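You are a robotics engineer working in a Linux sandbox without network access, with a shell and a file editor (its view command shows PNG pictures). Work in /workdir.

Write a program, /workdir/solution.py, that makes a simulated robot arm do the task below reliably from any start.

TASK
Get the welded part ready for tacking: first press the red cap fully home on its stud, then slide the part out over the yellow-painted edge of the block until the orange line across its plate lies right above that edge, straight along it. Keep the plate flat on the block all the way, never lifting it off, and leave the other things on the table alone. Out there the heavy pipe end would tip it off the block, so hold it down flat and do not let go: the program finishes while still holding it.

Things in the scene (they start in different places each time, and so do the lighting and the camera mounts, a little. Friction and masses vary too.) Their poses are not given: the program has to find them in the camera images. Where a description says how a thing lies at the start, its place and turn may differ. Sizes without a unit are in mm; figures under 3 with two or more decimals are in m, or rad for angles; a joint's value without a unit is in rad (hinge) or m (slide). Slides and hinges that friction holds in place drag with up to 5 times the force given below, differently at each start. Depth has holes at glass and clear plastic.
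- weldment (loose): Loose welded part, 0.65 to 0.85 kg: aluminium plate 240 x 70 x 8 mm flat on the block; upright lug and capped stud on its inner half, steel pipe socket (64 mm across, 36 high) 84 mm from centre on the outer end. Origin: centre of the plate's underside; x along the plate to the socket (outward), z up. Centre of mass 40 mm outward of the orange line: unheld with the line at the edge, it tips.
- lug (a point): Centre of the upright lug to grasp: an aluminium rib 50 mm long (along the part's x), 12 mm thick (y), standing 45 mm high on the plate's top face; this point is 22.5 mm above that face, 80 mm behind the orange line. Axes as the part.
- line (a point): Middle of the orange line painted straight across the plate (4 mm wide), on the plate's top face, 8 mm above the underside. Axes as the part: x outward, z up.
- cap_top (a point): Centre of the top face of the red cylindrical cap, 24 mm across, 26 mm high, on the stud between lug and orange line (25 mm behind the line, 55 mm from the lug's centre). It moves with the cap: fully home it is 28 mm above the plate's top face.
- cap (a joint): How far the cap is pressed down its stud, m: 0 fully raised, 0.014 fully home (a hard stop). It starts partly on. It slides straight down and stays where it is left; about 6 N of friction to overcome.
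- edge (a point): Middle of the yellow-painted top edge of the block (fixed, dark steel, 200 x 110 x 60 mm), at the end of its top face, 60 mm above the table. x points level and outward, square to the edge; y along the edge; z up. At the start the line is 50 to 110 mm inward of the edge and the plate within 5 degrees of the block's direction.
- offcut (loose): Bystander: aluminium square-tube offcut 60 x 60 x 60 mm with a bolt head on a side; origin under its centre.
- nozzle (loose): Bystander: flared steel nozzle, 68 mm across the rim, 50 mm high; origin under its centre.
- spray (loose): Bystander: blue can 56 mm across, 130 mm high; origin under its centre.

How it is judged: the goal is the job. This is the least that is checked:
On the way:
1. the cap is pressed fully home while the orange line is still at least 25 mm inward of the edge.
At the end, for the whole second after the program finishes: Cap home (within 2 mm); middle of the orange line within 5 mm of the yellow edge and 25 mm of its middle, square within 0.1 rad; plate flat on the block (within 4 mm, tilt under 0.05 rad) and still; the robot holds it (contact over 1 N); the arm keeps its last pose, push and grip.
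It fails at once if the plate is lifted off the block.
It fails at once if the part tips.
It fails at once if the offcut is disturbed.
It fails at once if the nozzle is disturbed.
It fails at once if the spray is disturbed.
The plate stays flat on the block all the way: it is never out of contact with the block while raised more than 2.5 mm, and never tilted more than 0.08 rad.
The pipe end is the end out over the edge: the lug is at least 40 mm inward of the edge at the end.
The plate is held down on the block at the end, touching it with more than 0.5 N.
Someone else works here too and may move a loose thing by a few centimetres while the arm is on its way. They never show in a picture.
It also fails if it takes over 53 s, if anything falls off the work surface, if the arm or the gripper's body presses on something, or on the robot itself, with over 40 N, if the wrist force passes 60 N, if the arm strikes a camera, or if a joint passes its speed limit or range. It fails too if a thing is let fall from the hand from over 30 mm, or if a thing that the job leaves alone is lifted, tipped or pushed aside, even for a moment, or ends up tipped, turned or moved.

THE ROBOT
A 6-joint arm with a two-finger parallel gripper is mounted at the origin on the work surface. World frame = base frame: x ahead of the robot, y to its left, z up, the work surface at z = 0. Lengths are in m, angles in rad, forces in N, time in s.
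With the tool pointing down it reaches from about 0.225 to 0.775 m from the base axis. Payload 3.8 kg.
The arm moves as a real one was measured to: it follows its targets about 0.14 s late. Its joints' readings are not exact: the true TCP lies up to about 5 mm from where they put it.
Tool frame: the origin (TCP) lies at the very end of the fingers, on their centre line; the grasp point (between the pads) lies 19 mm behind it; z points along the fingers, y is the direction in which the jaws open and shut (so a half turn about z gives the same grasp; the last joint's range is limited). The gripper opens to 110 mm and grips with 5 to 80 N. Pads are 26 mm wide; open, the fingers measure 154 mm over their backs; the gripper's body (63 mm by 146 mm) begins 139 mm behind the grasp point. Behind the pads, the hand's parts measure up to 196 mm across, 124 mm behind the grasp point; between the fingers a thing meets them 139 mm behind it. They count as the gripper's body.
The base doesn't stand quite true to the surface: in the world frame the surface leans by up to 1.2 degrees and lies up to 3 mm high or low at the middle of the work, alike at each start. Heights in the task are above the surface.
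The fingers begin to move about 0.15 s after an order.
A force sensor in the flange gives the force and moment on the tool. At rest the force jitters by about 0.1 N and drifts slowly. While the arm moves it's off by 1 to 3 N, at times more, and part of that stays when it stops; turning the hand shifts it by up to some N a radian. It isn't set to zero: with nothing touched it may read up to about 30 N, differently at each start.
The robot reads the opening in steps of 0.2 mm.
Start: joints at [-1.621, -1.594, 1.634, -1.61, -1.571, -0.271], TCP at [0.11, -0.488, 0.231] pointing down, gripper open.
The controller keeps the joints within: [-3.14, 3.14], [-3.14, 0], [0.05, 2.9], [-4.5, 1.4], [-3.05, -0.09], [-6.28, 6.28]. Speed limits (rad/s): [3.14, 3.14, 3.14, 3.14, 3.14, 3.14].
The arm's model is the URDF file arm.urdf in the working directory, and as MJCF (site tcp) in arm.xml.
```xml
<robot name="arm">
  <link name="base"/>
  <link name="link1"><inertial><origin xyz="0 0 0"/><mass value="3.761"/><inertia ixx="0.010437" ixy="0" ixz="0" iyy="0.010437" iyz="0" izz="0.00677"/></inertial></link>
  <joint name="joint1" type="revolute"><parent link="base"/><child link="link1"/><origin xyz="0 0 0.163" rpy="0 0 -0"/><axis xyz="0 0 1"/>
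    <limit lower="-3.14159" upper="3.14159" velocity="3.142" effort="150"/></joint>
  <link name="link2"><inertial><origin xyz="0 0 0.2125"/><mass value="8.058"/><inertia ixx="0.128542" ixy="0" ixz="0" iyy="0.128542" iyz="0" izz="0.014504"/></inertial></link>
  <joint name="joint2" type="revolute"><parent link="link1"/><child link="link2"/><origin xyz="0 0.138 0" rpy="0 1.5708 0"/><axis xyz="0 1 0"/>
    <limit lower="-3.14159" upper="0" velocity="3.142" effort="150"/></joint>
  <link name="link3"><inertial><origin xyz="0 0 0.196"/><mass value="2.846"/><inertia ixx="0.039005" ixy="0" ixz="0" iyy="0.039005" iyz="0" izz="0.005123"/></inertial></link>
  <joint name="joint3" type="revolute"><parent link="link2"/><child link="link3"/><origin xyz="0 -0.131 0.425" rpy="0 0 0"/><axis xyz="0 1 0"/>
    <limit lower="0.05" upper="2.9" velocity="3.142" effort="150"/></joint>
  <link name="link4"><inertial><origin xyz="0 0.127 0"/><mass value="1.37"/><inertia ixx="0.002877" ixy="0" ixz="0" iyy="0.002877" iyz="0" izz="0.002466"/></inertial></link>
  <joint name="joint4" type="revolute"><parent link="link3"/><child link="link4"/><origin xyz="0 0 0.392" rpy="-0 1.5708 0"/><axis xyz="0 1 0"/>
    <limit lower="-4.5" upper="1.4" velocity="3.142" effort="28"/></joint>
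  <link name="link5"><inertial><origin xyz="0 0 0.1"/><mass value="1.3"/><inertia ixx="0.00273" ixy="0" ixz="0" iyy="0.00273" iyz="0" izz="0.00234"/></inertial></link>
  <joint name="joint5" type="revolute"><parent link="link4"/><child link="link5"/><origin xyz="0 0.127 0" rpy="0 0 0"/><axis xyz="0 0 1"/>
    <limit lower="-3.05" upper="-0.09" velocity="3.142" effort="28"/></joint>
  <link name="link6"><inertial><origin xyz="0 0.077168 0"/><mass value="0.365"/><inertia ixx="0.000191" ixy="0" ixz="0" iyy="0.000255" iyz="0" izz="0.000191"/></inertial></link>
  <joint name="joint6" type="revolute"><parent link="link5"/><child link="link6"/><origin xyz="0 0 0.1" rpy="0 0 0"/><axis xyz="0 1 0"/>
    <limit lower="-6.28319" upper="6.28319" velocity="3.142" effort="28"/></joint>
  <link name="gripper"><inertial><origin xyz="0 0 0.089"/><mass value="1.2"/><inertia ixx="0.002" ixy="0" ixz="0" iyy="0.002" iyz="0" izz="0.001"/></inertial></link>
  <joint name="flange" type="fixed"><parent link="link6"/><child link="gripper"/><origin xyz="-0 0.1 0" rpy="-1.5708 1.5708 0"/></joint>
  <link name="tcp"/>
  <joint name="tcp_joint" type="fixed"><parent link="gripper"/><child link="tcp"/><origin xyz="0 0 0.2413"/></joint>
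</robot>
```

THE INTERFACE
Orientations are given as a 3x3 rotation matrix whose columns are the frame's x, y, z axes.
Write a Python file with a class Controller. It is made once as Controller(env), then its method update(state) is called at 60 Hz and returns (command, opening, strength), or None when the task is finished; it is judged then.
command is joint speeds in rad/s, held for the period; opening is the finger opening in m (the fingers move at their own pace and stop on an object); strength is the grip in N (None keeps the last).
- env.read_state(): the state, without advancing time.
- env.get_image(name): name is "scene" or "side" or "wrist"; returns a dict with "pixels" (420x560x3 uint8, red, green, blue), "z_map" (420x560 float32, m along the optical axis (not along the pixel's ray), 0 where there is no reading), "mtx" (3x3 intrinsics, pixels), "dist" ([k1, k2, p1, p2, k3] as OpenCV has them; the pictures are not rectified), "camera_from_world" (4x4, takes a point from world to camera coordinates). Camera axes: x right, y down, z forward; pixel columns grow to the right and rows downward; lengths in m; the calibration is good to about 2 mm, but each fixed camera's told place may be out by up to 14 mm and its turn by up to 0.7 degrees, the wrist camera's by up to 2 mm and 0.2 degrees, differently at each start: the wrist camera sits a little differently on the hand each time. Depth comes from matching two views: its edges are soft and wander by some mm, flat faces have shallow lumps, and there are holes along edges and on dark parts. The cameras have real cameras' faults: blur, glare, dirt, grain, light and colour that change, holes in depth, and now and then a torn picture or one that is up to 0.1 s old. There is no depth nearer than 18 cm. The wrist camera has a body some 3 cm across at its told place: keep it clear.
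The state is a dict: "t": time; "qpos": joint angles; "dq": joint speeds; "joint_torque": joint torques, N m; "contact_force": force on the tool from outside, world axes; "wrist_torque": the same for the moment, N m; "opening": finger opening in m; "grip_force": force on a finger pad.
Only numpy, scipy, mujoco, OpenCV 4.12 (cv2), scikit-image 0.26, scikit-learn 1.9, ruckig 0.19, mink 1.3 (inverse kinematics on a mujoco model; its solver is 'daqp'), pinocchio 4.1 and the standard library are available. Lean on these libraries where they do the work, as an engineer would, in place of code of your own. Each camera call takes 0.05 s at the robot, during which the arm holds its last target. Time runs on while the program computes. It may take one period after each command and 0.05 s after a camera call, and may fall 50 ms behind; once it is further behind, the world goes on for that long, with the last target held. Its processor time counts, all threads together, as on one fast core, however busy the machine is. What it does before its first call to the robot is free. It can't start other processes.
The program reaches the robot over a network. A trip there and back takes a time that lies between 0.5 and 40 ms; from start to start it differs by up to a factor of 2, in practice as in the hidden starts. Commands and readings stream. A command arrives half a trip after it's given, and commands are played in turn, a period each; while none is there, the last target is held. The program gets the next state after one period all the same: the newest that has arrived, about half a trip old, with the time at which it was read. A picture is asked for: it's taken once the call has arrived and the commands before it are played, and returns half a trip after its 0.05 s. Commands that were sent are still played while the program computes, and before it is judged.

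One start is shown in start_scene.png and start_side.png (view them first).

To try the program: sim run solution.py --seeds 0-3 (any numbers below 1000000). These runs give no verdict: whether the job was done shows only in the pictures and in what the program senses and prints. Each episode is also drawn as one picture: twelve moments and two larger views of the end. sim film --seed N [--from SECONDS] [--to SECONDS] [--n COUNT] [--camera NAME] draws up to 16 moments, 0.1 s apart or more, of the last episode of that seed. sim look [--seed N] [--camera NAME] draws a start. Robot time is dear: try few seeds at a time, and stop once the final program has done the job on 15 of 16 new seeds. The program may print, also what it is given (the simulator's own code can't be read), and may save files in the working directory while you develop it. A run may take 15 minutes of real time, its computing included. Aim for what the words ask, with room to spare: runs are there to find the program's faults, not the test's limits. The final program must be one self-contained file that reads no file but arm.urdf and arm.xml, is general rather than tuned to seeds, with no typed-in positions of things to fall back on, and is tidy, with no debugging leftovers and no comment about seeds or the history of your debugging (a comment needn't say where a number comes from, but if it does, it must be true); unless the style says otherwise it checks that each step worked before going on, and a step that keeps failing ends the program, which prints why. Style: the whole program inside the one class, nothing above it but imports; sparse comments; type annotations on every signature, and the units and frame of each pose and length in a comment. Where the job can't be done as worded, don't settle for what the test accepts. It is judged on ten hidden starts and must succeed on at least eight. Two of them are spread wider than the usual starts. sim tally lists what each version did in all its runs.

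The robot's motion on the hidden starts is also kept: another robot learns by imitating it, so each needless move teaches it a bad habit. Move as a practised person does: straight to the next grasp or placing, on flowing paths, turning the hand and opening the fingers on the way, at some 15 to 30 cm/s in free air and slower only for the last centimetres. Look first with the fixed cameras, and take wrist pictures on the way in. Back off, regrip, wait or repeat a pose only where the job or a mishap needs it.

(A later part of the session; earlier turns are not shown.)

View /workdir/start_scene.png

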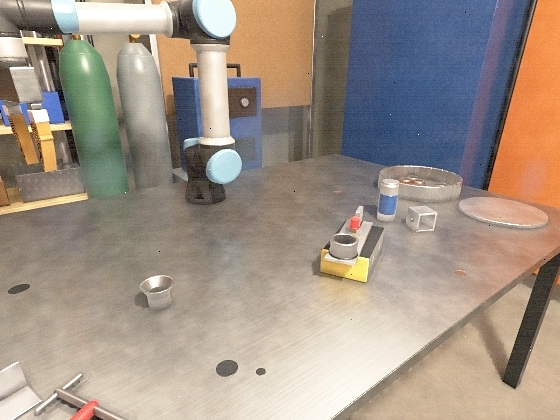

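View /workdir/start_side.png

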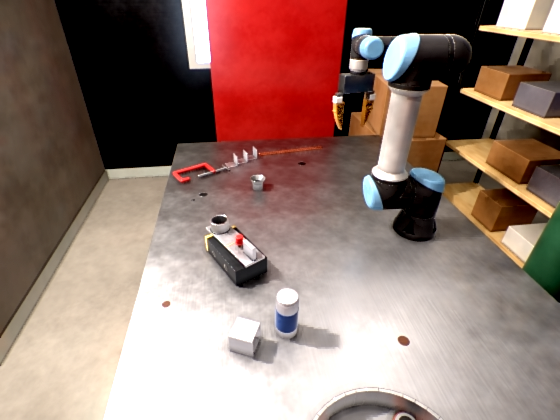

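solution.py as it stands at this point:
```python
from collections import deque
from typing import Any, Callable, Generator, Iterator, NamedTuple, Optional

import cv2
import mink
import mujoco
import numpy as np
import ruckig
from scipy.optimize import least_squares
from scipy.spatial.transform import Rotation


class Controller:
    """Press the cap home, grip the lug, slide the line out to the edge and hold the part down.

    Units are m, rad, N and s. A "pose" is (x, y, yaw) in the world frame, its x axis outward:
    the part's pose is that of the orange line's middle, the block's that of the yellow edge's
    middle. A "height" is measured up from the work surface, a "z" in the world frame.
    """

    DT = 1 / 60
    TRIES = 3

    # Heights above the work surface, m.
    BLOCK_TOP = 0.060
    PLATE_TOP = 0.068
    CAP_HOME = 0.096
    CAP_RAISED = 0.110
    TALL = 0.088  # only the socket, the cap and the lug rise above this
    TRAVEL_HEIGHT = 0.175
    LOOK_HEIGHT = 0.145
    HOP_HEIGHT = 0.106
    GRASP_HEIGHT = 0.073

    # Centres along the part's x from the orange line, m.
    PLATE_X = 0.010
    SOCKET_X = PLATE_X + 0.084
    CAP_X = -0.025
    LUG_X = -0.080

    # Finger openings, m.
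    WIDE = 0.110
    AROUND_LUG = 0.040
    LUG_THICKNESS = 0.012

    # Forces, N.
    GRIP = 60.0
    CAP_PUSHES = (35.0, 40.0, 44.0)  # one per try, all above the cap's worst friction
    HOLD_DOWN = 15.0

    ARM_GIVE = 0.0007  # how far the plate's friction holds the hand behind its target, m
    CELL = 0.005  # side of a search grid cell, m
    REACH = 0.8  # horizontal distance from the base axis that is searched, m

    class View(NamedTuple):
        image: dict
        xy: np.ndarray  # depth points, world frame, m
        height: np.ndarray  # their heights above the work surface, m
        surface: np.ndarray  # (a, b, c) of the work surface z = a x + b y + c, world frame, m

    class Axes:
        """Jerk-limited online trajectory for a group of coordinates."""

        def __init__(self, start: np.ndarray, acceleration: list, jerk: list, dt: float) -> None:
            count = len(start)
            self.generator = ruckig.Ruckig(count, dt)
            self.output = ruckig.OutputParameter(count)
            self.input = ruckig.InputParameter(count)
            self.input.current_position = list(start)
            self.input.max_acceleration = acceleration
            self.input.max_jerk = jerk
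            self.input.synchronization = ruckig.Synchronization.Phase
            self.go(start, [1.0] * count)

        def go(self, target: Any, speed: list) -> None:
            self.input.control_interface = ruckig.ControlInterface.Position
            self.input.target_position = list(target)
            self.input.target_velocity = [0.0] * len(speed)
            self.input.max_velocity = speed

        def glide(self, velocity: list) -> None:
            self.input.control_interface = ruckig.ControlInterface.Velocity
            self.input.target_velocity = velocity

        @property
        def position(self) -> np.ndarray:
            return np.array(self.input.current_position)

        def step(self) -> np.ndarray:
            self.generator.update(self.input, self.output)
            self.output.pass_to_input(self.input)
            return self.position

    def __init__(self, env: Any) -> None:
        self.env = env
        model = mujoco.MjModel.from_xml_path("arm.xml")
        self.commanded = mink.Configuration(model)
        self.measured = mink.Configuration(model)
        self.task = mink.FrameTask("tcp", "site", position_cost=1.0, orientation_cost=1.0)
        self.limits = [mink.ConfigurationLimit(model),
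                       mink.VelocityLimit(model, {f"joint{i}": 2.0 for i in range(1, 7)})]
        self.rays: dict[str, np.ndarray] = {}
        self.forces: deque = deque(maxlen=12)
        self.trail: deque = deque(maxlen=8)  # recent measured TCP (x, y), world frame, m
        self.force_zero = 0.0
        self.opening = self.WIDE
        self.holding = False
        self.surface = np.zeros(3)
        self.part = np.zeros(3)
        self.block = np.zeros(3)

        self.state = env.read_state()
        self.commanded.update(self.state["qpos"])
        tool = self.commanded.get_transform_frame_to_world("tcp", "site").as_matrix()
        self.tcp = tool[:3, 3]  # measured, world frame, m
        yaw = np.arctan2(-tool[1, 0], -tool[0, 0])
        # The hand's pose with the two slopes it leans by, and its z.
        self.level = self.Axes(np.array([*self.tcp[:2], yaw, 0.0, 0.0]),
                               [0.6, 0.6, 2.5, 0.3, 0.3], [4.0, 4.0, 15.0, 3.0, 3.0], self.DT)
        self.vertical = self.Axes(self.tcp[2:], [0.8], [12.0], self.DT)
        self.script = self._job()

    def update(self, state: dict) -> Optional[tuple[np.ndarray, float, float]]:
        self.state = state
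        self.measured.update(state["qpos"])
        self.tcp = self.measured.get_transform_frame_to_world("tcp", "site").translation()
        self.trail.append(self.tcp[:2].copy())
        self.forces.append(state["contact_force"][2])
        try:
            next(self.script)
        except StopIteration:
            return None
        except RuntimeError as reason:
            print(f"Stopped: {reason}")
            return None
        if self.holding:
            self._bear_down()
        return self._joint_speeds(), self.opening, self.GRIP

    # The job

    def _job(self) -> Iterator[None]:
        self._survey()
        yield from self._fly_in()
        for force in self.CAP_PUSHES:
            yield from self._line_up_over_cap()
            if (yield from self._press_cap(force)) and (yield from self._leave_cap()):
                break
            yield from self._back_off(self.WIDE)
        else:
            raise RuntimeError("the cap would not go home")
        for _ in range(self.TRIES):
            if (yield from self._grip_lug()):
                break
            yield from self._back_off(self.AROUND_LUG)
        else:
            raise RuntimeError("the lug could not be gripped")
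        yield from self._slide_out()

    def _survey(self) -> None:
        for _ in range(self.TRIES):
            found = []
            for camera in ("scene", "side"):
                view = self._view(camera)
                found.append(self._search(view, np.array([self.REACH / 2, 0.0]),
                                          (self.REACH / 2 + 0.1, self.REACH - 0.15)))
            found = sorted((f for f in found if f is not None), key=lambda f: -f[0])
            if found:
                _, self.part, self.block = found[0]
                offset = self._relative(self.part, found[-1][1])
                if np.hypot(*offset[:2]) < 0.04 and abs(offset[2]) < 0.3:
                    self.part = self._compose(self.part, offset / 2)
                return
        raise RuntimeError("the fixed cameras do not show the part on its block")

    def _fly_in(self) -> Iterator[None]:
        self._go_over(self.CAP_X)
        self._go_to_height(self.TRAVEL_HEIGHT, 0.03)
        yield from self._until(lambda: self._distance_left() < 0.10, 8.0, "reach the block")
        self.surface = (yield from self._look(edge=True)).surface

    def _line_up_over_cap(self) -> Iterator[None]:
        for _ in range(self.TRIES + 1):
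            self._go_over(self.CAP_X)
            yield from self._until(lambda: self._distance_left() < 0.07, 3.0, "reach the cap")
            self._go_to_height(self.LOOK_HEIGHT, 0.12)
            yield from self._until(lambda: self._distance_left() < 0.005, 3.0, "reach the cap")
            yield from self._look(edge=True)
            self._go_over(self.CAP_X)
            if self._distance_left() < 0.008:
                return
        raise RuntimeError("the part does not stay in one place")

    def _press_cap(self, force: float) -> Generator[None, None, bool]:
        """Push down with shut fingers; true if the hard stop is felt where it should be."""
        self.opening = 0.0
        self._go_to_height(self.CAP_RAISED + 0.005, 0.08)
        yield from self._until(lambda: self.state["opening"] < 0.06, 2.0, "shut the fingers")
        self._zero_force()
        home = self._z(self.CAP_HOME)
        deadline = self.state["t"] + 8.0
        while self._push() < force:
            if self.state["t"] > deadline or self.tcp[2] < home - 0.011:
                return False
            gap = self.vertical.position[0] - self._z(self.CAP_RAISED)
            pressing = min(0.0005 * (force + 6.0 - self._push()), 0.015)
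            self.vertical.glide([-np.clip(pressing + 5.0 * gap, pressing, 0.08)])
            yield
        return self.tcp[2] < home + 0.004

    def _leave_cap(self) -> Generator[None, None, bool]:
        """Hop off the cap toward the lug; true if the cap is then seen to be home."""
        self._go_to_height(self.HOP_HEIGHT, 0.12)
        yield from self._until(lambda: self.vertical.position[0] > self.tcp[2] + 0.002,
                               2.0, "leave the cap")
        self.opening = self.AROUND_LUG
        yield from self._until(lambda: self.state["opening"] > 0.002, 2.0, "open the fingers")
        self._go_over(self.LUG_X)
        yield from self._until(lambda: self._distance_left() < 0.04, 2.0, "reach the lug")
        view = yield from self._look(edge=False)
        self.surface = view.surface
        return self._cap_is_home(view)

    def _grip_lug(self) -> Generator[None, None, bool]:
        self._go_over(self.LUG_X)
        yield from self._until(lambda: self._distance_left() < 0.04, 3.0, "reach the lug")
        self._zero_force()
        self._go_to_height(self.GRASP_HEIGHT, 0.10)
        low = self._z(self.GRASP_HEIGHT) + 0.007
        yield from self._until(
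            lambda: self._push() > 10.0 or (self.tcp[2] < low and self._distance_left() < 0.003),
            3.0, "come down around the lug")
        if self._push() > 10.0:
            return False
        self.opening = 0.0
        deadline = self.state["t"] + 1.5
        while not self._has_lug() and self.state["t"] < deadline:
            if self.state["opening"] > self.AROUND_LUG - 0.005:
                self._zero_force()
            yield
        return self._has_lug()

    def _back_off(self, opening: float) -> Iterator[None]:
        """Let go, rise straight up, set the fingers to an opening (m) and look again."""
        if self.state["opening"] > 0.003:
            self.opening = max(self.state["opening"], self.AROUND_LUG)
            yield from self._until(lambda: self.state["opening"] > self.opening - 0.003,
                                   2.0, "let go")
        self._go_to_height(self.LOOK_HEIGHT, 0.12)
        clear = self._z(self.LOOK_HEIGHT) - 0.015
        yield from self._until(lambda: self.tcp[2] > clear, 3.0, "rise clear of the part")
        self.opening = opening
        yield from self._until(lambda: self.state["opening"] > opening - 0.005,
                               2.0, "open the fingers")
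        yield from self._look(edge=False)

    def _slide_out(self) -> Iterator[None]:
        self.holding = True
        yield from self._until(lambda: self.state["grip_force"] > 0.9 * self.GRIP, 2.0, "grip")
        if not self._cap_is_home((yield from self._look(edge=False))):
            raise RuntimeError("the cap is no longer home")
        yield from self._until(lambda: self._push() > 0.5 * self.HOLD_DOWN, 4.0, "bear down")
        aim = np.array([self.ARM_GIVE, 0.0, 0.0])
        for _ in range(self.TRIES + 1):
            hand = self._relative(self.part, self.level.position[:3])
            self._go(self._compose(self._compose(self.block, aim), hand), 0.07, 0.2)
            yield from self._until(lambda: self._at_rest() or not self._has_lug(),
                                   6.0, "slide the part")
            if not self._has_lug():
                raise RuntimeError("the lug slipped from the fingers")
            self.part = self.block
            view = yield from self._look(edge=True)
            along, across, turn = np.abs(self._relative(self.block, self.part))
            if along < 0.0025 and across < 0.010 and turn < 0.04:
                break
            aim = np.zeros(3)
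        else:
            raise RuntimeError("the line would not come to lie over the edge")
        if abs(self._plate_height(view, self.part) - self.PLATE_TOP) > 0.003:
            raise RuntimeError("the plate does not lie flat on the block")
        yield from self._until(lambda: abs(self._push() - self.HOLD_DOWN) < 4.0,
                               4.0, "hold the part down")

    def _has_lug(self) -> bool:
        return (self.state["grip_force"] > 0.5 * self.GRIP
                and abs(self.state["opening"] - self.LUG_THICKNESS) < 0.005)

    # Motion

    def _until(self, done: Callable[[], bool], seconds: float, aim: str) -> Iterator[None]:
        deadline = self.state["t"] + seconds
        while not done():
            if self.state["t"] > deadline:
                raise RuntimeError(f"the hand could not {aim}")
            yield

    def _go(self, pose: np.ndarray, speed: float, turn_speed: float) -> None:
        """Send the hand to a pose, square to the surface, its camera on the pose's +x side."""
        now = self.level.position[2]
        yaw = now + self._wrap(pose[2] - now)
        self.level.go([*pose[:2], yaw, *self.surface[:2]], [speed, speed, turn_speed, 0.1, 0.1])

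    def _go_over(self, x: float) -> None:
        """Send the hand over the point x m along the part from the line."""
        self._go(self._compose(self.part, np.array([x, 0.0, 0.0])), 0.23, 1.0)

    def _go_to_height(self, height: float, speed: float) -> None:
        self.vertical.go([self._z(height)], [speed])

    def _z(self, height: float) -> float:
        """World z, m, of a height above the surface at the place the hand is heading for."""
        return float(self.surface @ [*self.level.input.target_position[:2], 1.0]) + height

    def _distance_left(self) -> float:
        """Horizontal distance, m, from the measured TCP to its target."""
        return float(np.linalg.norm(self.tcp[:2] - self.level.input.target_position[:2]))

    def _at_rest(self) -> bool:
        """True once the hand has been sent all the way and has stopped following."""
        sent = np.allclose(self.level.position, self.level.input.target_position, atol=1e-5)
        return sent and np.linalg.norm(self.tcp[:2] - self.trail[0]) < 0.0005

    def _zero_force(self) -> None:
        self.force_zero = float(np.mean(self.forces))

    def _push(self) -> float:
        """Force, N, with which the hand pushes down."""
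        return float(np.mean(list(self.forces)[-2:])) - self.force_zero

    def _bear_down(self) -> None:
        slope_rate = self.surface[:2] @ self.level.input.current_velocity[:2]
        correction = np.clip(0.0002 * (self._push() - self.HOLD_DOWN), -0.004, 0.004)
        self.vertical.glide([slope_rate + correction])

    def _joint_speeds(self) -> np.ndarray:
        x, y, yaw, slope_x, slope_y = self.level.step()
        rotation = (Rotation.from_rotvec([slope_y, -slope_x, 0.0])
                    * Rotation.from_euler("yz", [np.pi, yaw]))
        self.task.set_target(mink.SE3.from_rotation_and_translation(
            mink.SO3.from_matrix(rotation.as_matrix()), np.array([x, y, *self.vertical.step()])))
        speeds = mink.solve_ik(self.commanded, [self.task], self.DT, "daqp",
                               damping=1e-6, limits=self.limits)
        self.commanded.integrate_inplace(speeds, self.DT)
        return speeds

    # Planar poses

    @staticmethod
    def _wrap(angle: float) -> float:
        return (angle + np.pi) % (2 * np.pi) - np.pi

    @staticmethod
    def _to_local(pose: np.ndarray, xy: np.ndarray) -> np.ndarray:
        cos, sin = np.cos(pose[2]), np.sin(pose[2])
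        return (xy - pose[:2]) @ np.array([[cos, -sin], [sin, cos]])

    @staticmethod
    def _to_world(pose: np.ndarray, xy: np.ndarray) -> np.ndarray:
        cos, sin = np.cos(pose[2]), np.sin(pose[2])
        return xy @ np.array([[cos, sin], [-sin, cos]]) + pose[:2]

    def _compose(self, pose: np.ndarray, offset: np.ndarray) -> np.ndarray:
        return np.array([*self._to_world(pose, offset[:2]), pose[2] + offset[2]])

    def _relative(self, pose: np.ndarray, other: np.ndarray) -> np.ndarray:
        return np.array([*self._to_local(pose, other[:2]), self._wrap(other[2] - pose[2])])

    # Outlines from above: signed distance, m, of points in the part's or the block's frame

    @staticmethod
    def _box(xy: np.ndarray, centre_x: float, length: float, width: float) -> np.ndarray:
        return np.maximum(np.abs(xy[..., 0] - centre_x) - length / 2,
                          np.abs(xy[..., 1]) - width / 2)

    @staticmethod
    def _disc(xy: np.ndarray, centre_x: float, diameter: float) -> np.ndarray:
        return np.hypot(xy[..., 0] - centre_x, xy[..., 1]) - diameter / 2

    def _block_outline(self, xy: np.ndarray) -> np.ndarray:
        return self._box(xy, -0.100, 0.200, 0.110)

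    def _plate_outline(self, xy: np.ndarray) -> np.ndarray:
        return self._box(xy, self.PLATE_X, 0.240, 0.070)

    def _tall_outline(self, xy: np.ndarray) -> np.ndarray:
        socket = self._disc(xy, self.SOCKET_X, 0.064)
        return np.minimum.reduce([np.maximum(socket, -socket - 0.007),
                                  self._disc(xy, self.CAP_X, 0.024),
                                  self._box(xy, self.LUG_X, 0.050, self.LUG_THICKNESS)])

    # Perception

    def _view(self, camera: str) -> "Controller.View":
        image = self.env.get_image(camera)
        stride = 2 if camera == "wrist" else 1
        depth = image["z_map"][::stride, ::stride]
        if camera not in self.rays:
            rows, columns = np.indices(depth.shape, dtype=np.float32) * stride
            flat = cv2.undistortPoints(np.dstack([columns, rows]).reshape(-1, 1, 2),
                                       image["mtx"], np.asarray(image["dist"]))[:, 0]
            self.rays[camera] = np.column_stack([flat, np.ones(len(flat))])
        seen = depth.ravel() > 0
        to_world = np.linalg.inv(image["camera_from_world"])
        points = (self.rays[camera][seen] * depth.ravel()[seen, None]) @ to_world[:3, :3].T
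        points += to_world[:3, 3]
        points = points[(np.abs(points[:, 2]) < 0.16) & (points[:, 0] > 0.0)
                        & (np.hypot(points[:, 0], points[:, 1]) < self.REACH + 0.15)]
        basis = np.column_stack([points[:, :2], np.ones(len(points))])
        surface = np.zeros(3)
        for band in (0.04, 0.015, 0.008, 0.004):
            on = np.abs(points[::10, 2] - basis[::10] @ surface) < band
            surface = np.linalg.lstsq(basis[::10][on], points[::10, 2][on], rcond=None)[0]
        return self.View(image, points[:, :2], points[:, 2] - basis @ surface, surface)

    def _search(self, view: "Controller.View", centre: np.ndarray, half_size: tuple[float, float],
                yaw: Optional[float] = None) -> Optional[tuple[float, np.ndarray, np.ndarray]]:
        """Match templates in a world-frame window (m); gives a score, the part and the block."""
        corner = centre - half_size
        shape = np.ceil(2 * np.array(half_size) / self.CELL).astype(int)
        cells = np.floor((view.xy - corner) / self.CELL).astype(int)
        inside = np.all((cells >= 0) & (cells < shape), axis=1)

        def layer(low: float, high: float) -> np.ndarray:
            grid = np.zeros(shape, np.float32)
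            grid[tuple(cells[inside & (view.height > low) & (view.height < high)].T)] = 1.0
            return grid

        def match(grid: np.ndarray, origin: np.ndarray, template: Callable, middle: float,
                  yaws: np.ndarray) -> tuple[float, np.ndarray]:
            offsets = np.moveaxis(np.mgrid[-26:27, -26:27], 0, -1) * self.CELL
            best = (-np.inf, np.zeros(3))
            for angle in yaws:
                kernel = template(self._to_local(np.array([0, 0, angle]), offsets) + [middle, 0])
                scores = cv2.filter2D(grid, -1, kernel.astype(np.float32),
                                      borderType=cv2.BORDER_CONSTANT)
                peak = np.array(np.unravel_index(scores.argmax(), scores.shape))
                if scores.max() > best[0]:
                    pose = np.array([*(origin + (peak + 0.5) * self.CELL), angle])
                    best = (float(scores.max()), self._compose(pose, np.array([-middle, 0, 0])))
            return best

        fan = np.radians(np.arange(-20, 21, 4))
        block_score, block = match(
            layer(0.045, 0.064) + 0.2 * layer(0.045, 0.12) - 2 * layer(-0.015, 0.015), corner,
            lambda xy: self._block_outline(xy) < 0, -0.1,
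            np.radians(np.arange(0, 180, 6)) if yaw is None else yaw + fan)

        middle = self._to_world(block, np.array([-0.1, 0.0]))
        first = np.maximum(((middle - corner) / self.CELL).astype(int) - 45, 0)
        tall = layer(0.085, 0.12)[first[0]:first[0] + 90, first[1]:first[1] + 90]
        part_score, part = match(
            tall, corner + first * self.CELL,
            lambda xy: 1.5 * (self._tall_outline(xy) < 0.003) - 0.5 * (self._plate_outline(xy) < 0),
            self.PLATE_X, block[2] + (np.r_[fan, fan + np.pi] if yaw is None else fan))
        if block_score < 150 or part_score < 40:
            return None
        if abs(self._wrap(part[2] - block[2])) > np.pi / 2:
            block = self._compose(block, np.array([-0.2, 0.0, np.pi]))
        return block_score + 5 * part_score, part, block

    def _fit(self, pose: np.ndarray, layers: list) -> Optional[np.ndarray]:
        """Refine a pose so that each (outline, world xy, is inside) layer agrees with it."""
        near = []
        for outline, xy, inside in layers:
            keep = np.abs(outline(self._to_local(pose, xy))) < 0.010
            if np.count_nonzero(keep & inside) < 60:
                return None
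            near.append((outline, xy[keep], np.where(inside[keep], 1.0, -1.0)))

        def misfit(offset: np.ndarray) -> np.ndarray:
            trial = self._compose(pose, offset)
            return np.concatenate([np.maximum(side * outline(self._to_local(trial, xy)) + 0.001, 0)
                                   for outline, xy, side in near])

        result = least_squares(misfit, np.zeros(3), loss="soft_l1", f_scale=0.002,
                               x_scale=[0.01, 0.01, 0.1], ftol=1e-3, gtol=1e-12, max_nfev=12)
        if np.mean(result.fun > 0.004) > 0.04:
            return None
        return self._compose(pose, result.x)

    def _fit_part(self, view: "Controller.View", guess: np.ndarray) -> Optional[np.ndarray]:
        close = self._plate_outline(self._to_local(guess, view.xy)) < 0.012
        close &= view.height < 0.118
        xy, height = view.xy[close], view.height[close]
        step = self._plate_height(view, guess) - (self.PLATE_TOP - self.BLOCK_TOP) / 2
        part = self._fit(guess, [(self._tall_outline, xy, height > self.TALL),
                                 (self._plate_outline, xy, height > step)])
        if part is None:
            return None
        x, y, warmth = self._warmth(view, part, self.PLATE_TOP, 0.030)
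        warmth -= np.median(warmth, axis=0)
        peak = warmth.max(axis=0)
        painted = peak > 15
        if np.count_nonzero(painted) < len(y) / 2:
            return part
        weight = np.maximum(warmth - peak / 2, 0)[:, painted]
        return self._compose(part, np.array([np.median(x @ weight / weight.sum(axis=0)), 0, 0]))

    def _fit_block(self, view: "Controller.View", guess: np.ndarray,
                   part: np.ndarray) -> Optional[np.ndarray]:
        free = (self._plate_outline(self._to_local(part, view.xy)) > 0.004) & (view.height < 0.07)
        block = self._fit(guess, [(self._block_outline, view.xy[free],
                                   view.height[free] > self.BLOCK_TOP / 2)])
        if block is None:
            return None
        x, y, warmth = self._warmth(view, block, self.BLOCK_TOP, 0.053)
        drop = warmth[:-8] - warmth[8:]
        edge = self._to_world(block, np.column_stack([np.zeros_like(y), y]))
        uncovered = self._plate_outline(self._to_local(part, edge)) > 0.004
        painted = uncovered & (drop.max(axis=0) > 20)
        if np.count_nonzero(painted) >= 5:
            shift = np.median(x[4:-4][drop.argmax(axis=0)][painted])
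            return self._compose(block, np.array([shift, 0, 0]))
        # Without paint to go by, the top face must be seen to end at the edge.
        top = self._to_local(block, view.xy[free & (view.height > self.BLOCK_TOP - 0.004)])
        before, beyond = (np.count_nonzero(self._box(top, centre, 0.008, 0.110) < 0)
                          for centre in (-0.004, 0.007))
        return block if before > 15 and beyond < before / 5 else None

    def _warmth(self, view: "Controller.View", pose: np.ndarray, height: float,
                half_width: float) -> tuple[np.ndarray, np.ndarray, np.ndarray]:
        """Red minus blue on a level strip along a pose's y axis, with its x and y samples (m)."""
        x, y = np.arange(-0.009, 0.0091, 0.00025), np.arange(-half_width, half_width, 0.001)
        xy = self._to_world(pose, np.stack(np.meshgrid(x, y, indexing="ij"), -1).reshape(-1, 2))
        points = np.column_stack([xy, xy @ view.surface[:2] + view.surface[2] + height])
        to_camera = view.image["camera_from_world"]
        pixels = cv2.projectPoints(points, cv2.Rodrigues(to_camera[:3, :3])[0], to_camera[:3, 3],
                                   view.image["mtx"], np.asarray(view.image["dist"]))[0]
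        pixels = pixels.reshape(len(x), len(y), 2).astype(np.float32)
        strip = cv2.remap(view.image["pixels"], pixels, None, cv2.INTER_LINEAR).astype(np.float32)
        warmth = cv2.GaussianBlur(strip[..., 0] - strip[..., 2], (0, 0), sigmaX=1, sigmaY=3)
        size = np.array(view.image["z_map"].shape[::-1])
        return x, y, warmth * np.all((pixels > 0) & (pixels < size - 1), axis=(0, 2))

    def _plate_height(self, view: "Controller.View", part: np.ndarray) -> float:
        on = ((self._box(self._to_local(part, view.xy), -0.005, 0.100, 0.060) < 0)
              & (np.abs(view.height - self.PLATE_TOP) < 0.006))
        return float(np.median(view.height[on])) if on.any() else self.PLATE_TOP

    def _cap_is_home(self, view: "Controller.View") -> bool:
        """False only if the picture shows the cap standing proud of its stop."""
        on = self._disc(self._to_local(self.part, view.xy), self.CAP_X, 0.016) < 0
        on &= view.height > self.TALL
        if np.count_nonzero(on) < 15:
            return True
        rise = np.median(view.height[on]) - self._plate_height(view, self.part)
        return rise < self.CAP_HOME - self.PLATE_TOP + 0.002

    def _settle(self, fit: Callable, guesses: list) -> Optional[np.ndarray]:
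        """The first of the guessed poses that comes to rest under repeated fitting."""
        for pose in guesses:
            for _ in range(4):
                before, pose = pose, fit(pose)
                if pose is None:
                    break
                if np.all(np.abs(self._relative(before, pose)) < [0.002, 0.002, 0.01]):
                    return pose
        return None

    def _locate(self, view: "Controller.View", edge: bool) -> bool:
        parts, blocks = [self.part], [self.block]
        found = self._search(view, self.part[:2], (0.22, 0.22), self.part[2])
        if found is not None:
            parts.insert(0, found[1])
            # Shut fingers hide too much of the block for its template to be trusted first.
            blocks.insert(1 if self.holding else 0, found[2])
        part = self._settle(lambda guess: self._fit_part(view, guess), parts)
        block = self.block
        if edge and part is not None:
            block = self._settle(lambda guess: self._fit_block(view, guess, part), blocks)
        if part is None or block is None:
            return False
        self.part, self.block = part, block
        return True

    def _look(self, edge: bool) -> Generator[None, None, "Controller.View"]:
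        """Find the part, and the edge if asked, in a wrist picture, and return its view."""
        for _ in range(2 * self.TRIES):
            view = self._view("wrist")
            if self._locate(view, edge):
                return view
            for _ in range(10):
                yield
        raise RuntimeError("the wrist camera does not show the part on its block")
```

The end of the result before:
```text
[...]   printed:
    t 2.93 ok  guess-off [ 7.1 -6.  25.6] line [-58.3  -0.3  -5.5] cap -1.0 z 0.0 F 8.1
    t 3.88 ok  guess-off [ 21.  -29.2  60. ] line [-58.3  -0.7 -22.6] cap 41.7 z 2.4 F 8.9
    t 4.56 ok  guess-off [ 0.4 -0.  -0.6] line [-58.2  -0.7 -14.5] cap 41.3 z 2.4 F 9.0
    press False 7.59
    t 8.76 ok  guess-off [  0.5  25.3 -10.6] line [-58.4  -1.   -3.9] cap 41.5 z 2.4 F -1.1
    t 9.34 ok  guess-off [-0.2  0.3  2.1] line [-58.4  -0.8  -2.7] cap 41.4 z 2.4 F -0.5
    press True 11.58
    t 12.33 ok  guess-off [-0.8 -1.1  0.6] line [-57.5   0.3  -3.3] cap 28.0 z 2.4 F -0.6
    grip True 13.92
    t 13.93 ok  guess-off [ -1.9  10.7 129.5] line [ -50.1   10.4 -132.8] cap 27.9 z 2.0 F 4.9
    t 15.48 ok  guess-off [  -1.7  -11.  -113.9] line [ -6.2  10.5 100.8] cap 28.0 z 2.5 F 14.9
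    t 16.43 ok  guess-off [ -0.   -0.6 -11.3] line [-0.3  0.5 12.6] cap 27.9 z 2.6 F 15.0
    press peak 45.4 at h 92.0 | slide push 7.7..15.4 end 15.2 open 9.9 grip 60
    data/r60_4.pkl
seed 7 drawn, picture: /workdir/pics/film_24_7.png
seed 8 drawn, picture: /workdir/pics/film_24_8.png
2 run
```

```bash
cd /workdir; python - <<'E'
s=open('solution.py').read()
def rep(a,b):
    global s
    assert s.count(a)==1,a
    s=s.replace(a,b)
rep("""                               4.0, "hold the part down")
""","""                               4.0, "hold the part down")
        print(f"Done: line {along * 1000:.1f} mm from the edge, {across * 1000:.1f} mm from its "
              f"middle, {turn:.3f} rad off square, held down with {self._push():.0f} N")
""")
rep("""        self.surface = np.zeros(3)
        self.part = np.zeros(3)
        self.block = np.zeros(3)
""","""        self.surface = np.zeros(3)  # as in View
        self.part = np.zeros(3)  # pose, world frame, m and rad
        self.block = np.zeros(3)  # pose, world frame, m and rad
""")
rep("""        # The hand's pose with the two slopes it leans by, and its z.
""","""        # The commanded TCP, world frame, m and rad: its pose and the slopes it leans by, and its z.
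""")
rep("""    def _go_to_height(self, height: float, speed: float) -> None:
""","""    def _go_to_height(self, height: float, speed: float) -> None:
        \"\"\"Send the TCP to a height above the surface, m.\"\"\"
""")
rep("""        \"\"\"The first of the guessed poses that comes to rest under repeated fitting.\"\"\"
""","""        \"\"\"Refit each guessed pose in turn and give the first result that stops changing.\"\"\"
""")
rep("""guess: np.ndarray) -> Optional[np.ndarray]:
        close =""","""guess: np.ndarray) -> Optional[np.ndarray]:
        \"\"\"The part's pose from its outlines in depth, set lengthwise by the orange line.\"\"\"
        close =""")
rep("""part: np.ndarray) -> Optional[np.ndarray]:
        free =""","""part: np.ndarray) -> Optional[np.ndarray]:
        \"\"\"The block's pose from its outline in depth, set lengthwise by the yellow paint.\"\"\"
        free =""")
rep("""part: np.ndarray) -> float:
""","""part: np.ndarray) -> float:
        \"\"\"Height of the plate's top face around the line, m above the surface.\"\"\"
""")
rep("    # Planar poses\n","    # Planar poses and points, m and rad; \"local\" is the frame of the given pose\n")
open('solution.py','w').write(s)
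E
awk 'length>100' solution.py; sed -n 1,290p solution.py
```

```bash
cd /workdir; sim run solution.py --seeds 1000-1007
```

```text
from collections import deque
from typing import Any, Callable, Generator, Iterator, NamedTuple, Optional

import cv2
import mink
import mujoco
import numpy as np
import ruckig
from scipy.optimize import least_squares
from scipy.spatial.transform import Rotation


class Controller:
    """Press the cap home, grip the lug, slide the line out to the edge and hold the part down.

    Units are m, rad, N and s. A "pose" is (x, y, yaw) in the world frame, its x axis outward:
    the part's pose is that of the orange line's middle, the block's that of the yellow edge's
    middle. A "height" is measured up from the work surface, a "z" in the world frame.
    """

    DT = 1 / 60
    TRIES = 3

    # Heights above the work surface, m.
    BLOCK_TOP = 0.060
    PLATE_TOP = 0.068
    CAP_HOME = 0.096
    CAP_RAISED = 0.110
    TALL = 0.088  # only the socket, the cap and the lug rise above this
    TRAVEL_HEIGHT = 0.175
    LOOK_HEIGHT = 0.145
    HOP_HEIGHT = 0.106
    GRASP_HEIGHT = 0.073

    # Centres along the part's x from the orange line, m.
    PLATE_X = 0.010
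    SOCKET_X = PLATE_X + 0.084
    CAP_X = -0.025
    LUG_X = -0.080

    # Finger openings, m.
    WIDE = 0.110
    AROUND_LUG = 0.040
    LUG_THICKNESS = 0.012

    # Forces, N.
    GRIP = 60.0
    CAP_PUSHES = (35.0, 40.0, 44.0)  # one per try, all above the cap's worst friction
    HOLD_DOWN = 15.0

    ARM_GIVE = 0.0007  # how far the plate's friction holds the hand behind its target, m
    CELL = 0.005  # side of a search grid cell, m
    REACH = 0.8  # horizontal distance from the base axis that is searched, m

    class View(NamedTuple):
        image: dict
        xy: np.ndarray  # depth points, world frame, m
        height: np.ndarray  # their heights above the work surface, m
        surface: np.ndarray  # (a, b, c) of the work surface z = a x + b y + c, world frame, m

    class Axes:
        """Jerk-limited online trajectory for a group of coordinates."""

        def __init__(self, start: np.ndarray, acceleration: list, jerk: list, dt: float) -> None:
            count = len(start)
            self.generator = ruckig.Ruckig(count, dt)
            self.output = ruckig.OutputParameter(count)
            self.input = ruckig.InputParameter(count)
            self.input.current_position = list(start)
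            self.input.max_acceleration = acceleration
            self.input.max_jerk = jerk
            self.input.synchronization = ruckig.Synchronization.Phase
            self.go(start, [1.0] * count)

        def go(self, target: Any, speed: list) -> None:
            self.input.control_interface = ruckig.ControlInterface.Position
            self.input.target_position = list(target)
            self.input.target_velocity = [0.0] * len(speed)
            self.input.max_velocity = speed

        def glide(self, velocity: list) -> None:
            self.input.control_interface = ruckig.ControlInterface.Velocity
            self.input.target_velocity = velocity

        @property
        def position(self) -> np.ndarray:
            return np.array(self.input.current_position)

        def step(self) -> np.ndarray:
            self.generator.update(self.input, self.output)
            self.output.pass_to_input(self.input)
            return self.position

    def __init__(self, env: Any) -> None:
        self.env = env
        model = mujoco.MjModel.from_xml_path("arm.xml")
        self.commanded = mink.Configuration(model)
        self.measured = mink.Configuration(model)
        self.task = mink.FrameTask("tcp", "site", position_cost=1.0, orientation_cost=1.0)
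        self.limits = [mink.ConfigurationLimit(model),
                       mink.VelocityLimit(model, {f"joint{i}": 2.0 for i in range(1, 7)})]
        self.rays: dict[str, np.ndarray] = {}
        self.forces: deque = deque(maxlen=12)
        self.trail: deque = deque(maxlen=8)  # recent measured TCP (x, y), world frame, m
        self.force_zero = 0.0
        self.opening = self.WIDE
        self.holding = False
        self.surface = np.zeros(3)  # as in View
        self.part = np.zeros(3)  # pose, world frame, m and rad
        self.block = np.zeros(3)  # pose, world frame, m and rad

        self.state = env.read_state()
        self.commanded.update(self.state["qpos"])
        tool = self.commanded.get_transform_frame_to_world("tcp", "site").as_matrix()
        self.tcp = tool[:3, 3]  # measured, world frame, m
        yaw = np.arctan2(-tool[1, 0], -tool[0, 0])
        # The commanded TCP, world frame, m and rad: its pose and the slopes it leans by, and its z.
        self.level = self.Axes(np.array([*self.tcp[:2], yaw, 0.0, 0.0]),
                               [0.6, 0.6, 2.5, 0.3, 0.3], [4.0, 4.0, 15.0, 3.0, 3.0], self.DT)
        self.vertical = self.Axes(self.tcp[2:], [0.8], [12.0], self.DT)
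        self.script = self._job()

    def update(self, state: dict) -> Optional[tuple[np.ndarray, float, float]]:
        self.state = state
        self.measured.update(state["qpos"])
        self.tcp = self.measured.get_transform_frame_to_world("tcp", "site").translation()
        self.trail.append(self.tcp[:2].copy())
        self.forces.append(state["contact_force"][2])
        try:
            next(self.script)
        except StopIteration:
            return None
        except RuntimeError as reason:
            print(f"Stopped: {reason}")
            return None
        if self.holding:
            self._bear_down()
        return self._joint_speeds(), self.opening, self.GRIP

    # The job

    def _job(self) -> Iterator[None]:
        self._survey()
        yield from self._fly_in()
        for force in self.CAP_PUSHES:
            yield from self._line_up_over_cap()
            if (yield from self._press_cap(force)) and (yield from self._leave_cap()):
                break
            yield from self._back_off(self.WIDE)
        else:
            raise RuntimeError("the cap would not go home")
        for _ in range(self.TRIES):
            if (yield from self._grip_lug()):
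                break
            yield from self._back_off(self.AROUND_LUG)
        else:
            raise RuntimeError("the lug could not be gripped")
        yield from self._slide_out()

    def _survey(self) -> None:
        for _ in range(self.TRIES):
            found = []
            for camera in ("scene", "side"):
                view = self._view(camera)
                found.append(self._search(view, np.array([self.REACH / 2, 0.0]),
                                          (self.REACH / 2 + 0.1, self.REACH - 0.15)))
            found = sorted((f for f in found if f is not None), key=lambda f: -f[0])
            if found:
                _, self.part, self.block = found[0]
                offset = self._relative(self.part, found[-1][1])
                if np.hypot(*offset[:2]) < 0.04 and abs(offset[2]) < 0.3:
                    self.part = self._compose(self.part, offset / 2)
                return
        raise RuntimeError("the fixed cameras do not show the part on its block")

    def _fly_in(self) -> Iterator[None]:
        self._go_over(self.CAP_X)
        self._go_to_height(self.TRAVEL_HEIGHT, 0.03)
        yield from self._until(lambda: self._distance_left() < 0.10, 8.0, "reach the block")
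        self.surface = (yield from self._look(edge=True)).surface

    def _line_up_over_cap(self) -> Iterator[None]:
        for _ in range(self.TRIES + 1):
            self._go_over(self.CAP_X)
            yield from self._until(lambda: self._distance_left() < 0.07, 3.0, "reach the cap")
            self._go_to_height(self.LOOK_HEIGHT, 0.12)
            yield from self._until(lambda: self._distance_left() < 0.005, 3.0, "reach the cap")
            yield from self._look(edge=True)
            self._go_over(self.CAP_X)
            if self._distance_left() < 0.008:
                return
        raise RuntimeError("the part does not stay in one place")

    def _press_cap(self, force: float) -> Generator[None, None, bool]:
        """Push down with shut fingers; true if the hard stop is felt where it should be."""
        self.opening = 0.0
        self._go_to_height(self.CAP_RAISED + 0.005, 0.08)
        yield from self._until(lambda: self.state["opening"] < 0.06, 2.0, "shut the fingers")
        self._zero_force()
        home = self._z(self.CAP_HOME)
        deadline = self.state["t"] + 8.0
        while self._push() < force:
            if self.state["t"] > deadline or self.tcp[2] < home - 0.011:
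                return False
            gap = self.vertical.position[0] - self._z(self.CAP_RAISED)
            pressing = min(0.0005 * (force + 6.0 - self._push()), 0.015)
            self.vertical.glide([-np.clip(pressing + 5.0 * gap, pressing, 0.08)])
            yield
        return self.tcp[2] < home + 0.004

    def _leave_cap(self) -> Generator[None, None, bool]:
        """Hop off the cap toward the lug; true if the cap is then seen to be home."""
        self._go_to_height(self.HOP_HEIGHT, 0.12)
        yield from self._until(lambda: self.vertical.position[0] > self.tcp[2] + 0.002,
                               2.0, "leave the cap")
        self.opening = self.AROUND_LUG
        yield from self._until(lambda: self.state["opening"] > 0.002, 2.0, "open the fingers")
        self._go_over(self.LUG_X)
        yield from self._until(lambda: self._distance_left() < 0.04, 2.0, "reach the lug")
        view = yield from self._look(edge=False)
        self.surface = view.surface
        return self._cap_is_home(view)

    def _grip_lug(self) -> Generator[None, None, bool]:
        self._go_over(self.LUG_X)
        yield from self._until(lambda: self._distance_left() < 0.04, 3.0, "reach the lug")
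        self._zero_force()
        self._go_to_height(self.GRASP_HEIGHT, 0.10)
        low = self._z(self.GRASP_HEIGHT) + 0.007
        yield from self._until(
            lambda: self._push() > 10.0 or (self.tcp[2] < low and self._distance_left() < 0.003),
            3.0, "come down around the lug")
        if self._push() > 10.0:
            return False
        self.opening = 0.0
        deadline = self.state["t"] + 1.5
        while not self._has_lug() and self.state["t"] < deadline:
            if self.state["opening"] > self.AROUND_LUG - 0.005:
                self._zero_force()
            yield
        return self._has_lug()

    def _back_off(self, opening: float) -> Iterator[None]:
        """Let go, rise straight up, set the fingers to an opening (m) and look again."""
        if self.state["opening"] > 0.003:
            self.opening = max(self.state["opening"], self.AROUND_LUG)
            yield from self._until(lambda: self.state["opening"] > self.opening - 0.003,
                                   2.0, "let go")
        self._go_to_height(self.LOOK_HEIGHT, 0.12)
        clear = self._z(self.LOOK_HEIGHT) - 0.015
        yield from self._until(lambda: self.tcp[2] > clear, 3.0, "rise clear of the part")
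        self.opening = opening
        yield from self._until(lambda: self.state["opening"] > opening - 0.005,
                               2.0, "open the fingers")
        yield from self._look(edge=False)

    def _slide_out(self) -> Iterator[None]:
        self.holding = True
        yield from self._until(lambda: self.state["grip_force"] > 0.9 * self.GRIP, 2.0, "grip")
        if not self._cap_is_home((yield from self._look(edge=False))):
            raise RuntimeError("the cap is no longer home")
        yield from self._until(lambda: self._push() > 0.5 * self.HOLD_DOWN, 4.0, "bear down")
        aim = np.array([self.ARM_GIVE, 0.0, 0.0])
        for _ in range(self.TRIES + 1):
            hand = self._relative(self.part, self.level.position[:3])
            self._go(self._compose(self._compose(self.block, aim), hand), 0.07, 0.2)
            yield from self._until(lambda: self._at_rest() or not self._has_lug(),
                                   6.0, "slide the part")
            if not self._has_lug():
                raise RuntimeError("the lug slipped from the fingers")
            self.part = self.block
            view = yield from self._look(edge=True)
            along, across, turn = np.abs(self._relative(self.block, self.part))
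            if along < 0.0025 and across < 0.010 and turn < 0.04:
                break
            aim = np.zeros(3)
        else:
            raise RuntimeError("the line would not come to lie over the edge")
        if abs(self._plate_height(view, self.part) - self.PLATE_TOP) > 0.003:
            raise RuntimeError("the plate does not lie flat on the block")
        yield from self._until(lambda: abs(self._push() - self.HOLD_DOWN) < 4.0,
                               4.0, "hold the part down")
        print(f"Done: line {along * 1000:.1f} mm from the edge, {across * 1000:.1f} mm from its "
              f"middle, {turn:.3f} rad off square, held down with {self._push():.0f} N")

    def _has_lug(self) -> bool:
        return (self.state["grip_force"] > 0.5 * self.GRIP
                and abs(self.state["opening"] - self.LUG_THICKNESS) < 0.005)

    # Motion
```

```text
seed 1000: ran (10.62 s, 0.24 s of it while the program computed)
  peaks (forces smoothed over 0.04 s; joint_speed as a share of its limit): {'wrist_N': 42.36, 'joint_speed': 0.28}
  printed:
    Done: line 0.1 mm from the edge, 1.5 mm from its middle, 0.009 rad off square, held down with 15 N
seed 1001: ran (10.14 s, 0.23 s of it while the program computed)
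  peaks (forces smoothed over 0.04 s; joint_speed as a share of its limit): {'wrist_N': 43.08, 'joint_speed': 0.25}
  printed:
    Done: line 0.4 mm from the edge, 0.3 mm from its middle, 0.022 rad off square, held down with 15 N
seed 1002: ran (10.64 s, 0.25 s of it while the program computed)
  peaks (forces smoothed over 0.04 s; joint_speed as a share of its limit): {'wrist_N': 44.04, 'joint_speed': 0.26}
  printed:
    Done: line 0.4 mm from the edge, 0.6 mm from its middle, 0.003 rad off square, held down with 15 N
seed 1003: ran (10.48 s, 0.24 s of it while the program computed)
  peaks (forces smoothed over 0.04 s; joint_speed as a share of its limit): {'wrist_N': 43.88, 'joint_speed': 0.26}
  printed:
    Done: line 0.0 mm from the edge, 1.2 mm from its middle, 0.005 rad off square, held down with 15 N
seed 1004: ran (10.44 s, 0.24 s of it while the program computed)
  peaks (forces smoothed over 0.04 s; joint_speed as a share of its limit): {'wrist_N': 40.88, 'joint_speed': 0.25}
  printed:
    Done: line 0.5 mm from the edge, 0.9 mm from its middle, 0.005 rad off square, held down with 15 N
seed 1005: ran (10.58 s, 0.24 s of it while the program computed)
  peaks (forces smoothed over 0.04 s; joint_speed as a share of its limit): {'wrist_N': 41.7, 'joint_speed': 0.25}
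  printed:
    Done: line 0.6 mm from the edge, 0.7 mm from its middle, 0.013 rad off square, held down with 15 N
seed 1006: ran (9.92 s, 0.25 s of it while the program computed)
  peaks (forces smoothed over 0.04 s; joint_speed as a share of its limit): {'wrist_N': 44.02, 'joint_speed': 0.29}
  printed:
    Done: line 0.0 mm from the edge, 0.4 mm from its middle, 0.014 rad off square, held down with 15 N
seed 1007: ran (10.39 s, 0.23 s of it while the program computed)
  peaks (forces smoothed over 0.04 s; joint_speed as a share of its limit): {'wrist_N': 40.74, 'joint_speed': 0.31}
  printed:
    Done: line 0.6 mm from the edge, 0.7 mm from its middle, 0.000 rad off square, held down with 16 N
seed 1000 drawn, picture: /workdir/pics/film_32_1000.png
seed 1001 drawn, picture: /workdir/pics/film_32_1001.png
seed 1002 drawn, picture: /workdir/pics/film_32_1002.png
seed 1003 drawn, picture: /workdir/pics/film_32_1003.png
seed 1004 drawn, picture: /workdir/pics/film_32_1004.png
seed 1005 drawn, picture: /workdir/pics/film_32_1005.png
seed 1006 drawn, picture: /workdir/pics/film_32_1006.png
seed 1007 drawn, picture: /workdir/pics/film_32_1007.png
8 run
```

```bash
cd /workdir; sim run solution.py --seeds 52000-52007 | grep -v drawn; sim tally; python - <<'E'
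import cv2,glob,numpy as np
fs=sorted(glob.glob('pics/film_*_100?.png'))+sorted(glob.glob('pics/film_*_5200?.png'))
w=[];s=[]
for f in fs:
    im=cv2.imread(f);a=im[675:,:600];b=im[675:,600:]
    w.append(a[60:300,150:470]);s.append(cv2.resize(b[120:420,130:530],(320,240)))
rows=[np.hstack([x for i in range(k,k+2) for x in (w[i],s[i])]) for k in range(0,16,2)]
cv2.imwrite('pics/end1.png',np.vstack(rows[:4]));cv2.imwrite('pics/end2.png',np.vstack(rows[4:]))
E
```

View /workdir/pics/end1.png

View /workdir/pics/end2.png

```text
seed 52000: ran (10.34 s, 0.25 s of it while the program computed)
  peaks (forces smoothed over 0.04 s; joint_speed as a share of its limit): {'wrist_N': 43.48, 'joint_speed': 0.25}
  printed:
    Done: line 0.5 mm from the edge, 0.1 mm from its middle, 0.017 rad off square, held down with 15 N
seed 52001: ran (10.32 s, 0.24 s of it while the program computed)
  peaks (forces smoothed over 0.04 s; joint_speed as a share of its limit): {'wrist_N': 43.1, 'joint_speed': 0.25}
  printed:
    Done: line 0.8 mm from the edge, 1.3 mm from its middle, 0.003 rad off square, held down with 15 N
seed 52002: ran (9.72 s, 0.24 s of it while the program computed)
  peaks (forces smoothed over 0.04 s; joint_speed as a share of its limit): {'wrist_N': 43.4, 'joint_speed': 0.25}
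  printed:
    Done: line 0.6 mm from the edge, 0.3 mm from its middle, 0.012 rad off square, held down with 16 N
seed 52003: ran (10.48 s, 0.23 s of it while the program computed)
  peaks (forces smoothed over 0.04 s; joint_speed as a share of its limit): {'wrist_N': 41.08, 'joint_speed': 0.25}
  printed:
    Done: line 1.0 mm from the edge, 0.1 mm from its middle, 0.007 rad off square, held down with 15 N
seed 52004: ran (10.61 s, 0.23 s of it while the program computed)
  peaks (forces smoothed over 0.04 s; joint_speed as a share of its limit): {'wrist_N': 41.23, 'joint_speed': 0.25}
  printed:
    Done: line 0.5 mm from the edge, 0.3 mm from its middle, 0.009 rad off square, held down with 15 N
seed 52005: ran (11.6 s, 0.23 s of it while the program computed)
  peaks (forces smoothed over 0.04 s; joint_speed as a share of its limit): {'wrist_N': 39.24, 'joint_speed': 0.3}
  printed:
    Done: line 0.3 mm from the edge, 0.9 mm from its middle, 0.009 rad off square, held down with 16 N
seed 52006: ran (10.36 s, 0.24 s of it while the program computed)
  peaks (forces smoothed over 0.04 s; joint_speed as a share of its limit): {'wrist_N': 40.37, 'joint_speed': 0.22}
  printed:
    Done: line 0.2 mm from the edge, 0.8 mm from its middle, 0.002 rad off square, held down with 15 N
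seed 52007: ran (10.58 s, 0.23 s of it while the program computed)
  peaks (forces smoothed over 0.04 s; joint_speed as a share of its limit): {'wrist_N': 39.7, 'joint_speed': 0.25}
  printed:
    Done: line 0.7 mm from the edge, 0.1 mm from its middle, 0.018 rad off square, held down with 14 N
8 run
version 1, dev/probe.py: 8 runs, on seeds 0-7; peak wrist force 0 N, highest fall 0 mm, largest shift of a thing to be left alone 0 mm
version 2, dev/probe2.py: 6 runs, on seeds 0-5; peak wrist force 3 N, highest fall 0 mm, largest shift of a thing to be left alone 0 mm
version 3, dev/dbg.py: 2 runs, on seeds 0-1; peak wrist force 43 N, highest fall 0 mm, largest shift of a thing to be left alone 0 mm
version 4, dev/dbg.py: 6 runs, on seeds 0,2-6; peak wrist force 43 N, highest fall 0 mm, largest shift of a thing to be left alone 0 mm
version 5, dev/dbg2.py: 2 runs, on seeds 7-8; peak wrist force 46 N, highest fall 0 mm, largest shift of a thing to be left alone 0 mm
version 6, solution.py as it stands: 16 runs, on seeds 1000-1007,52000-52007; peak wrist force 44 N, highest fall 0 mm, largest shift of a thing to be left alone 0 mm
```

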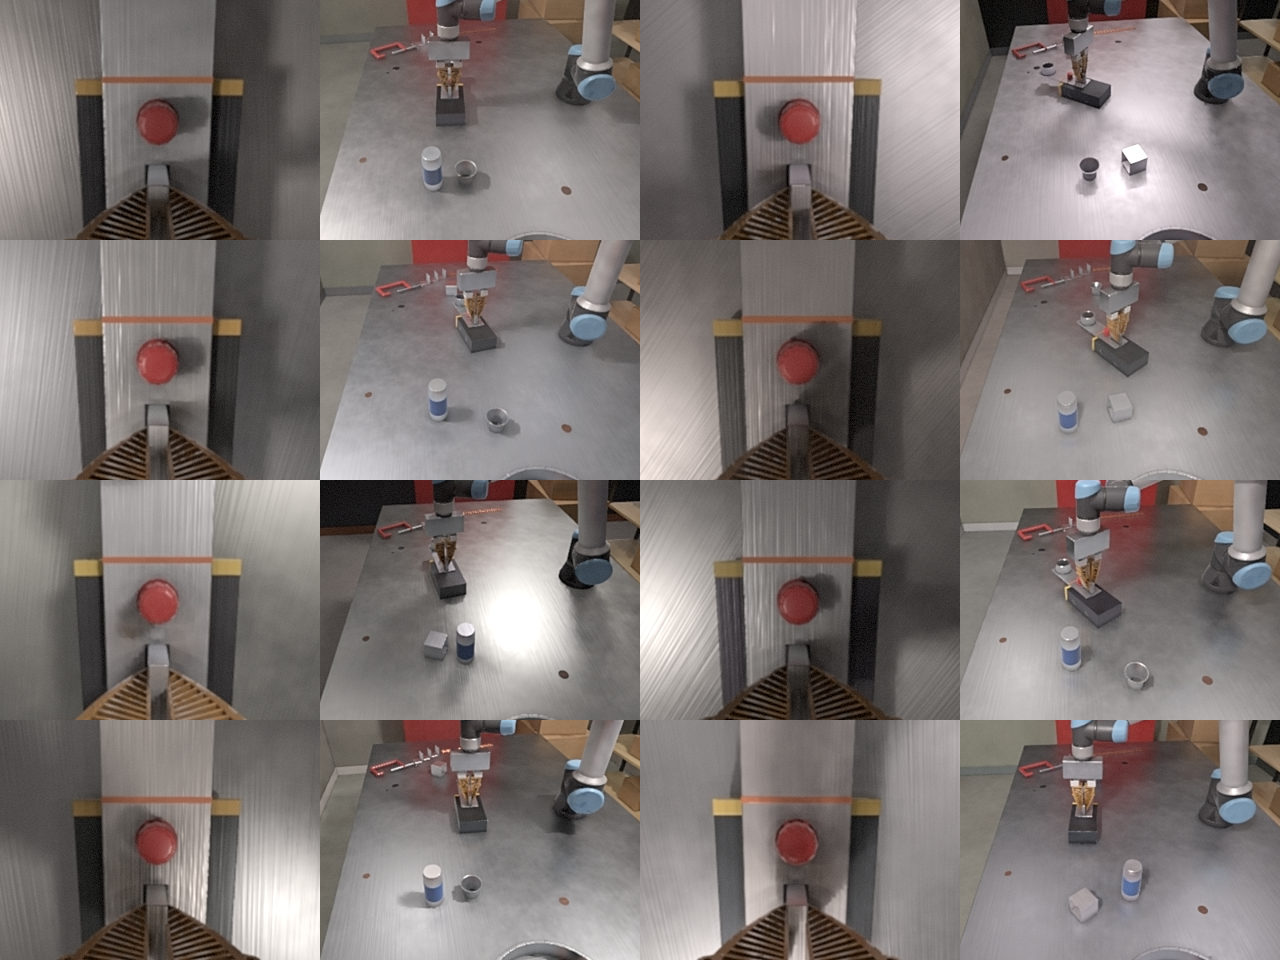

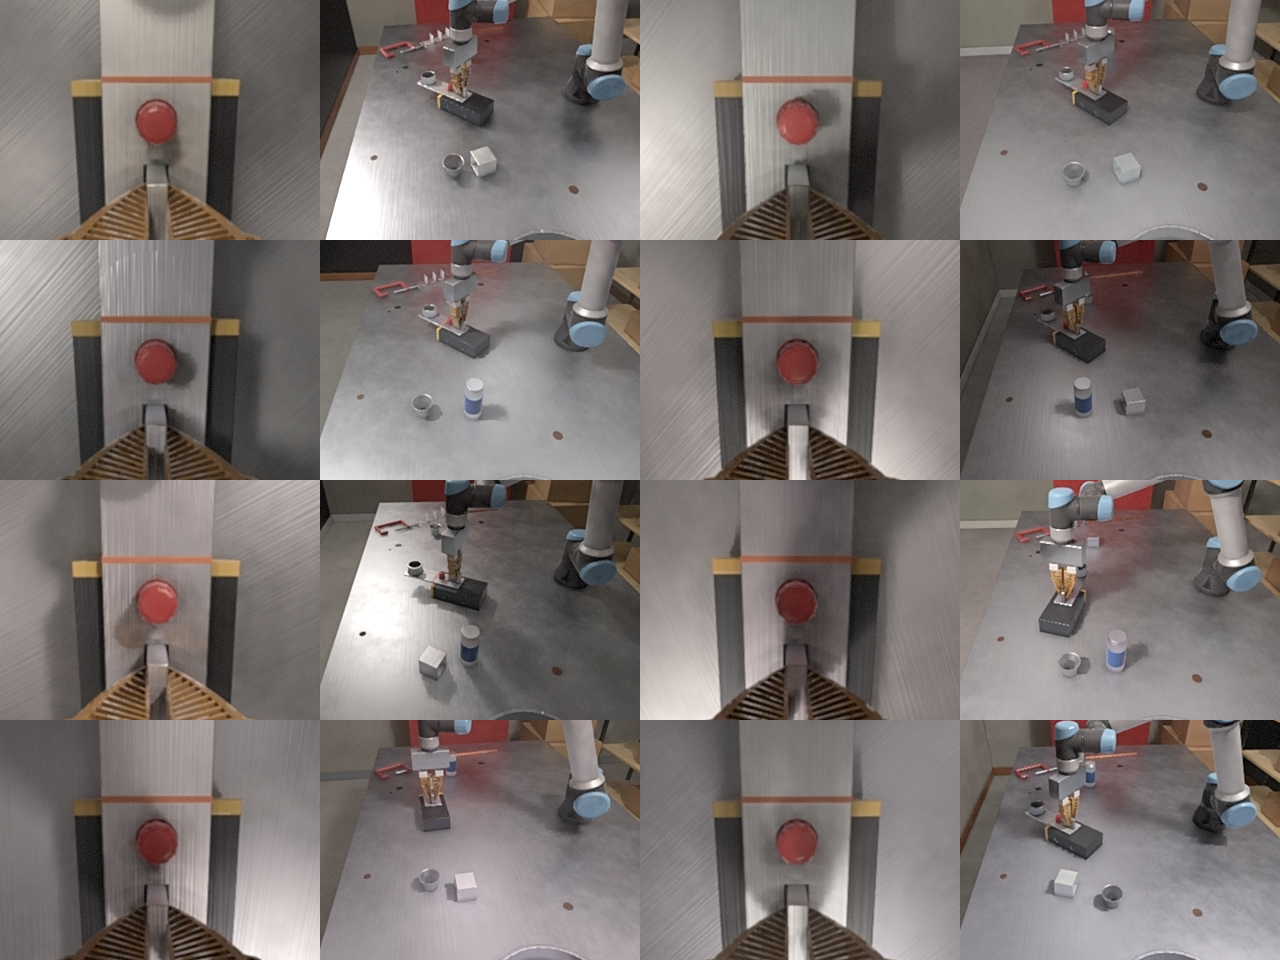

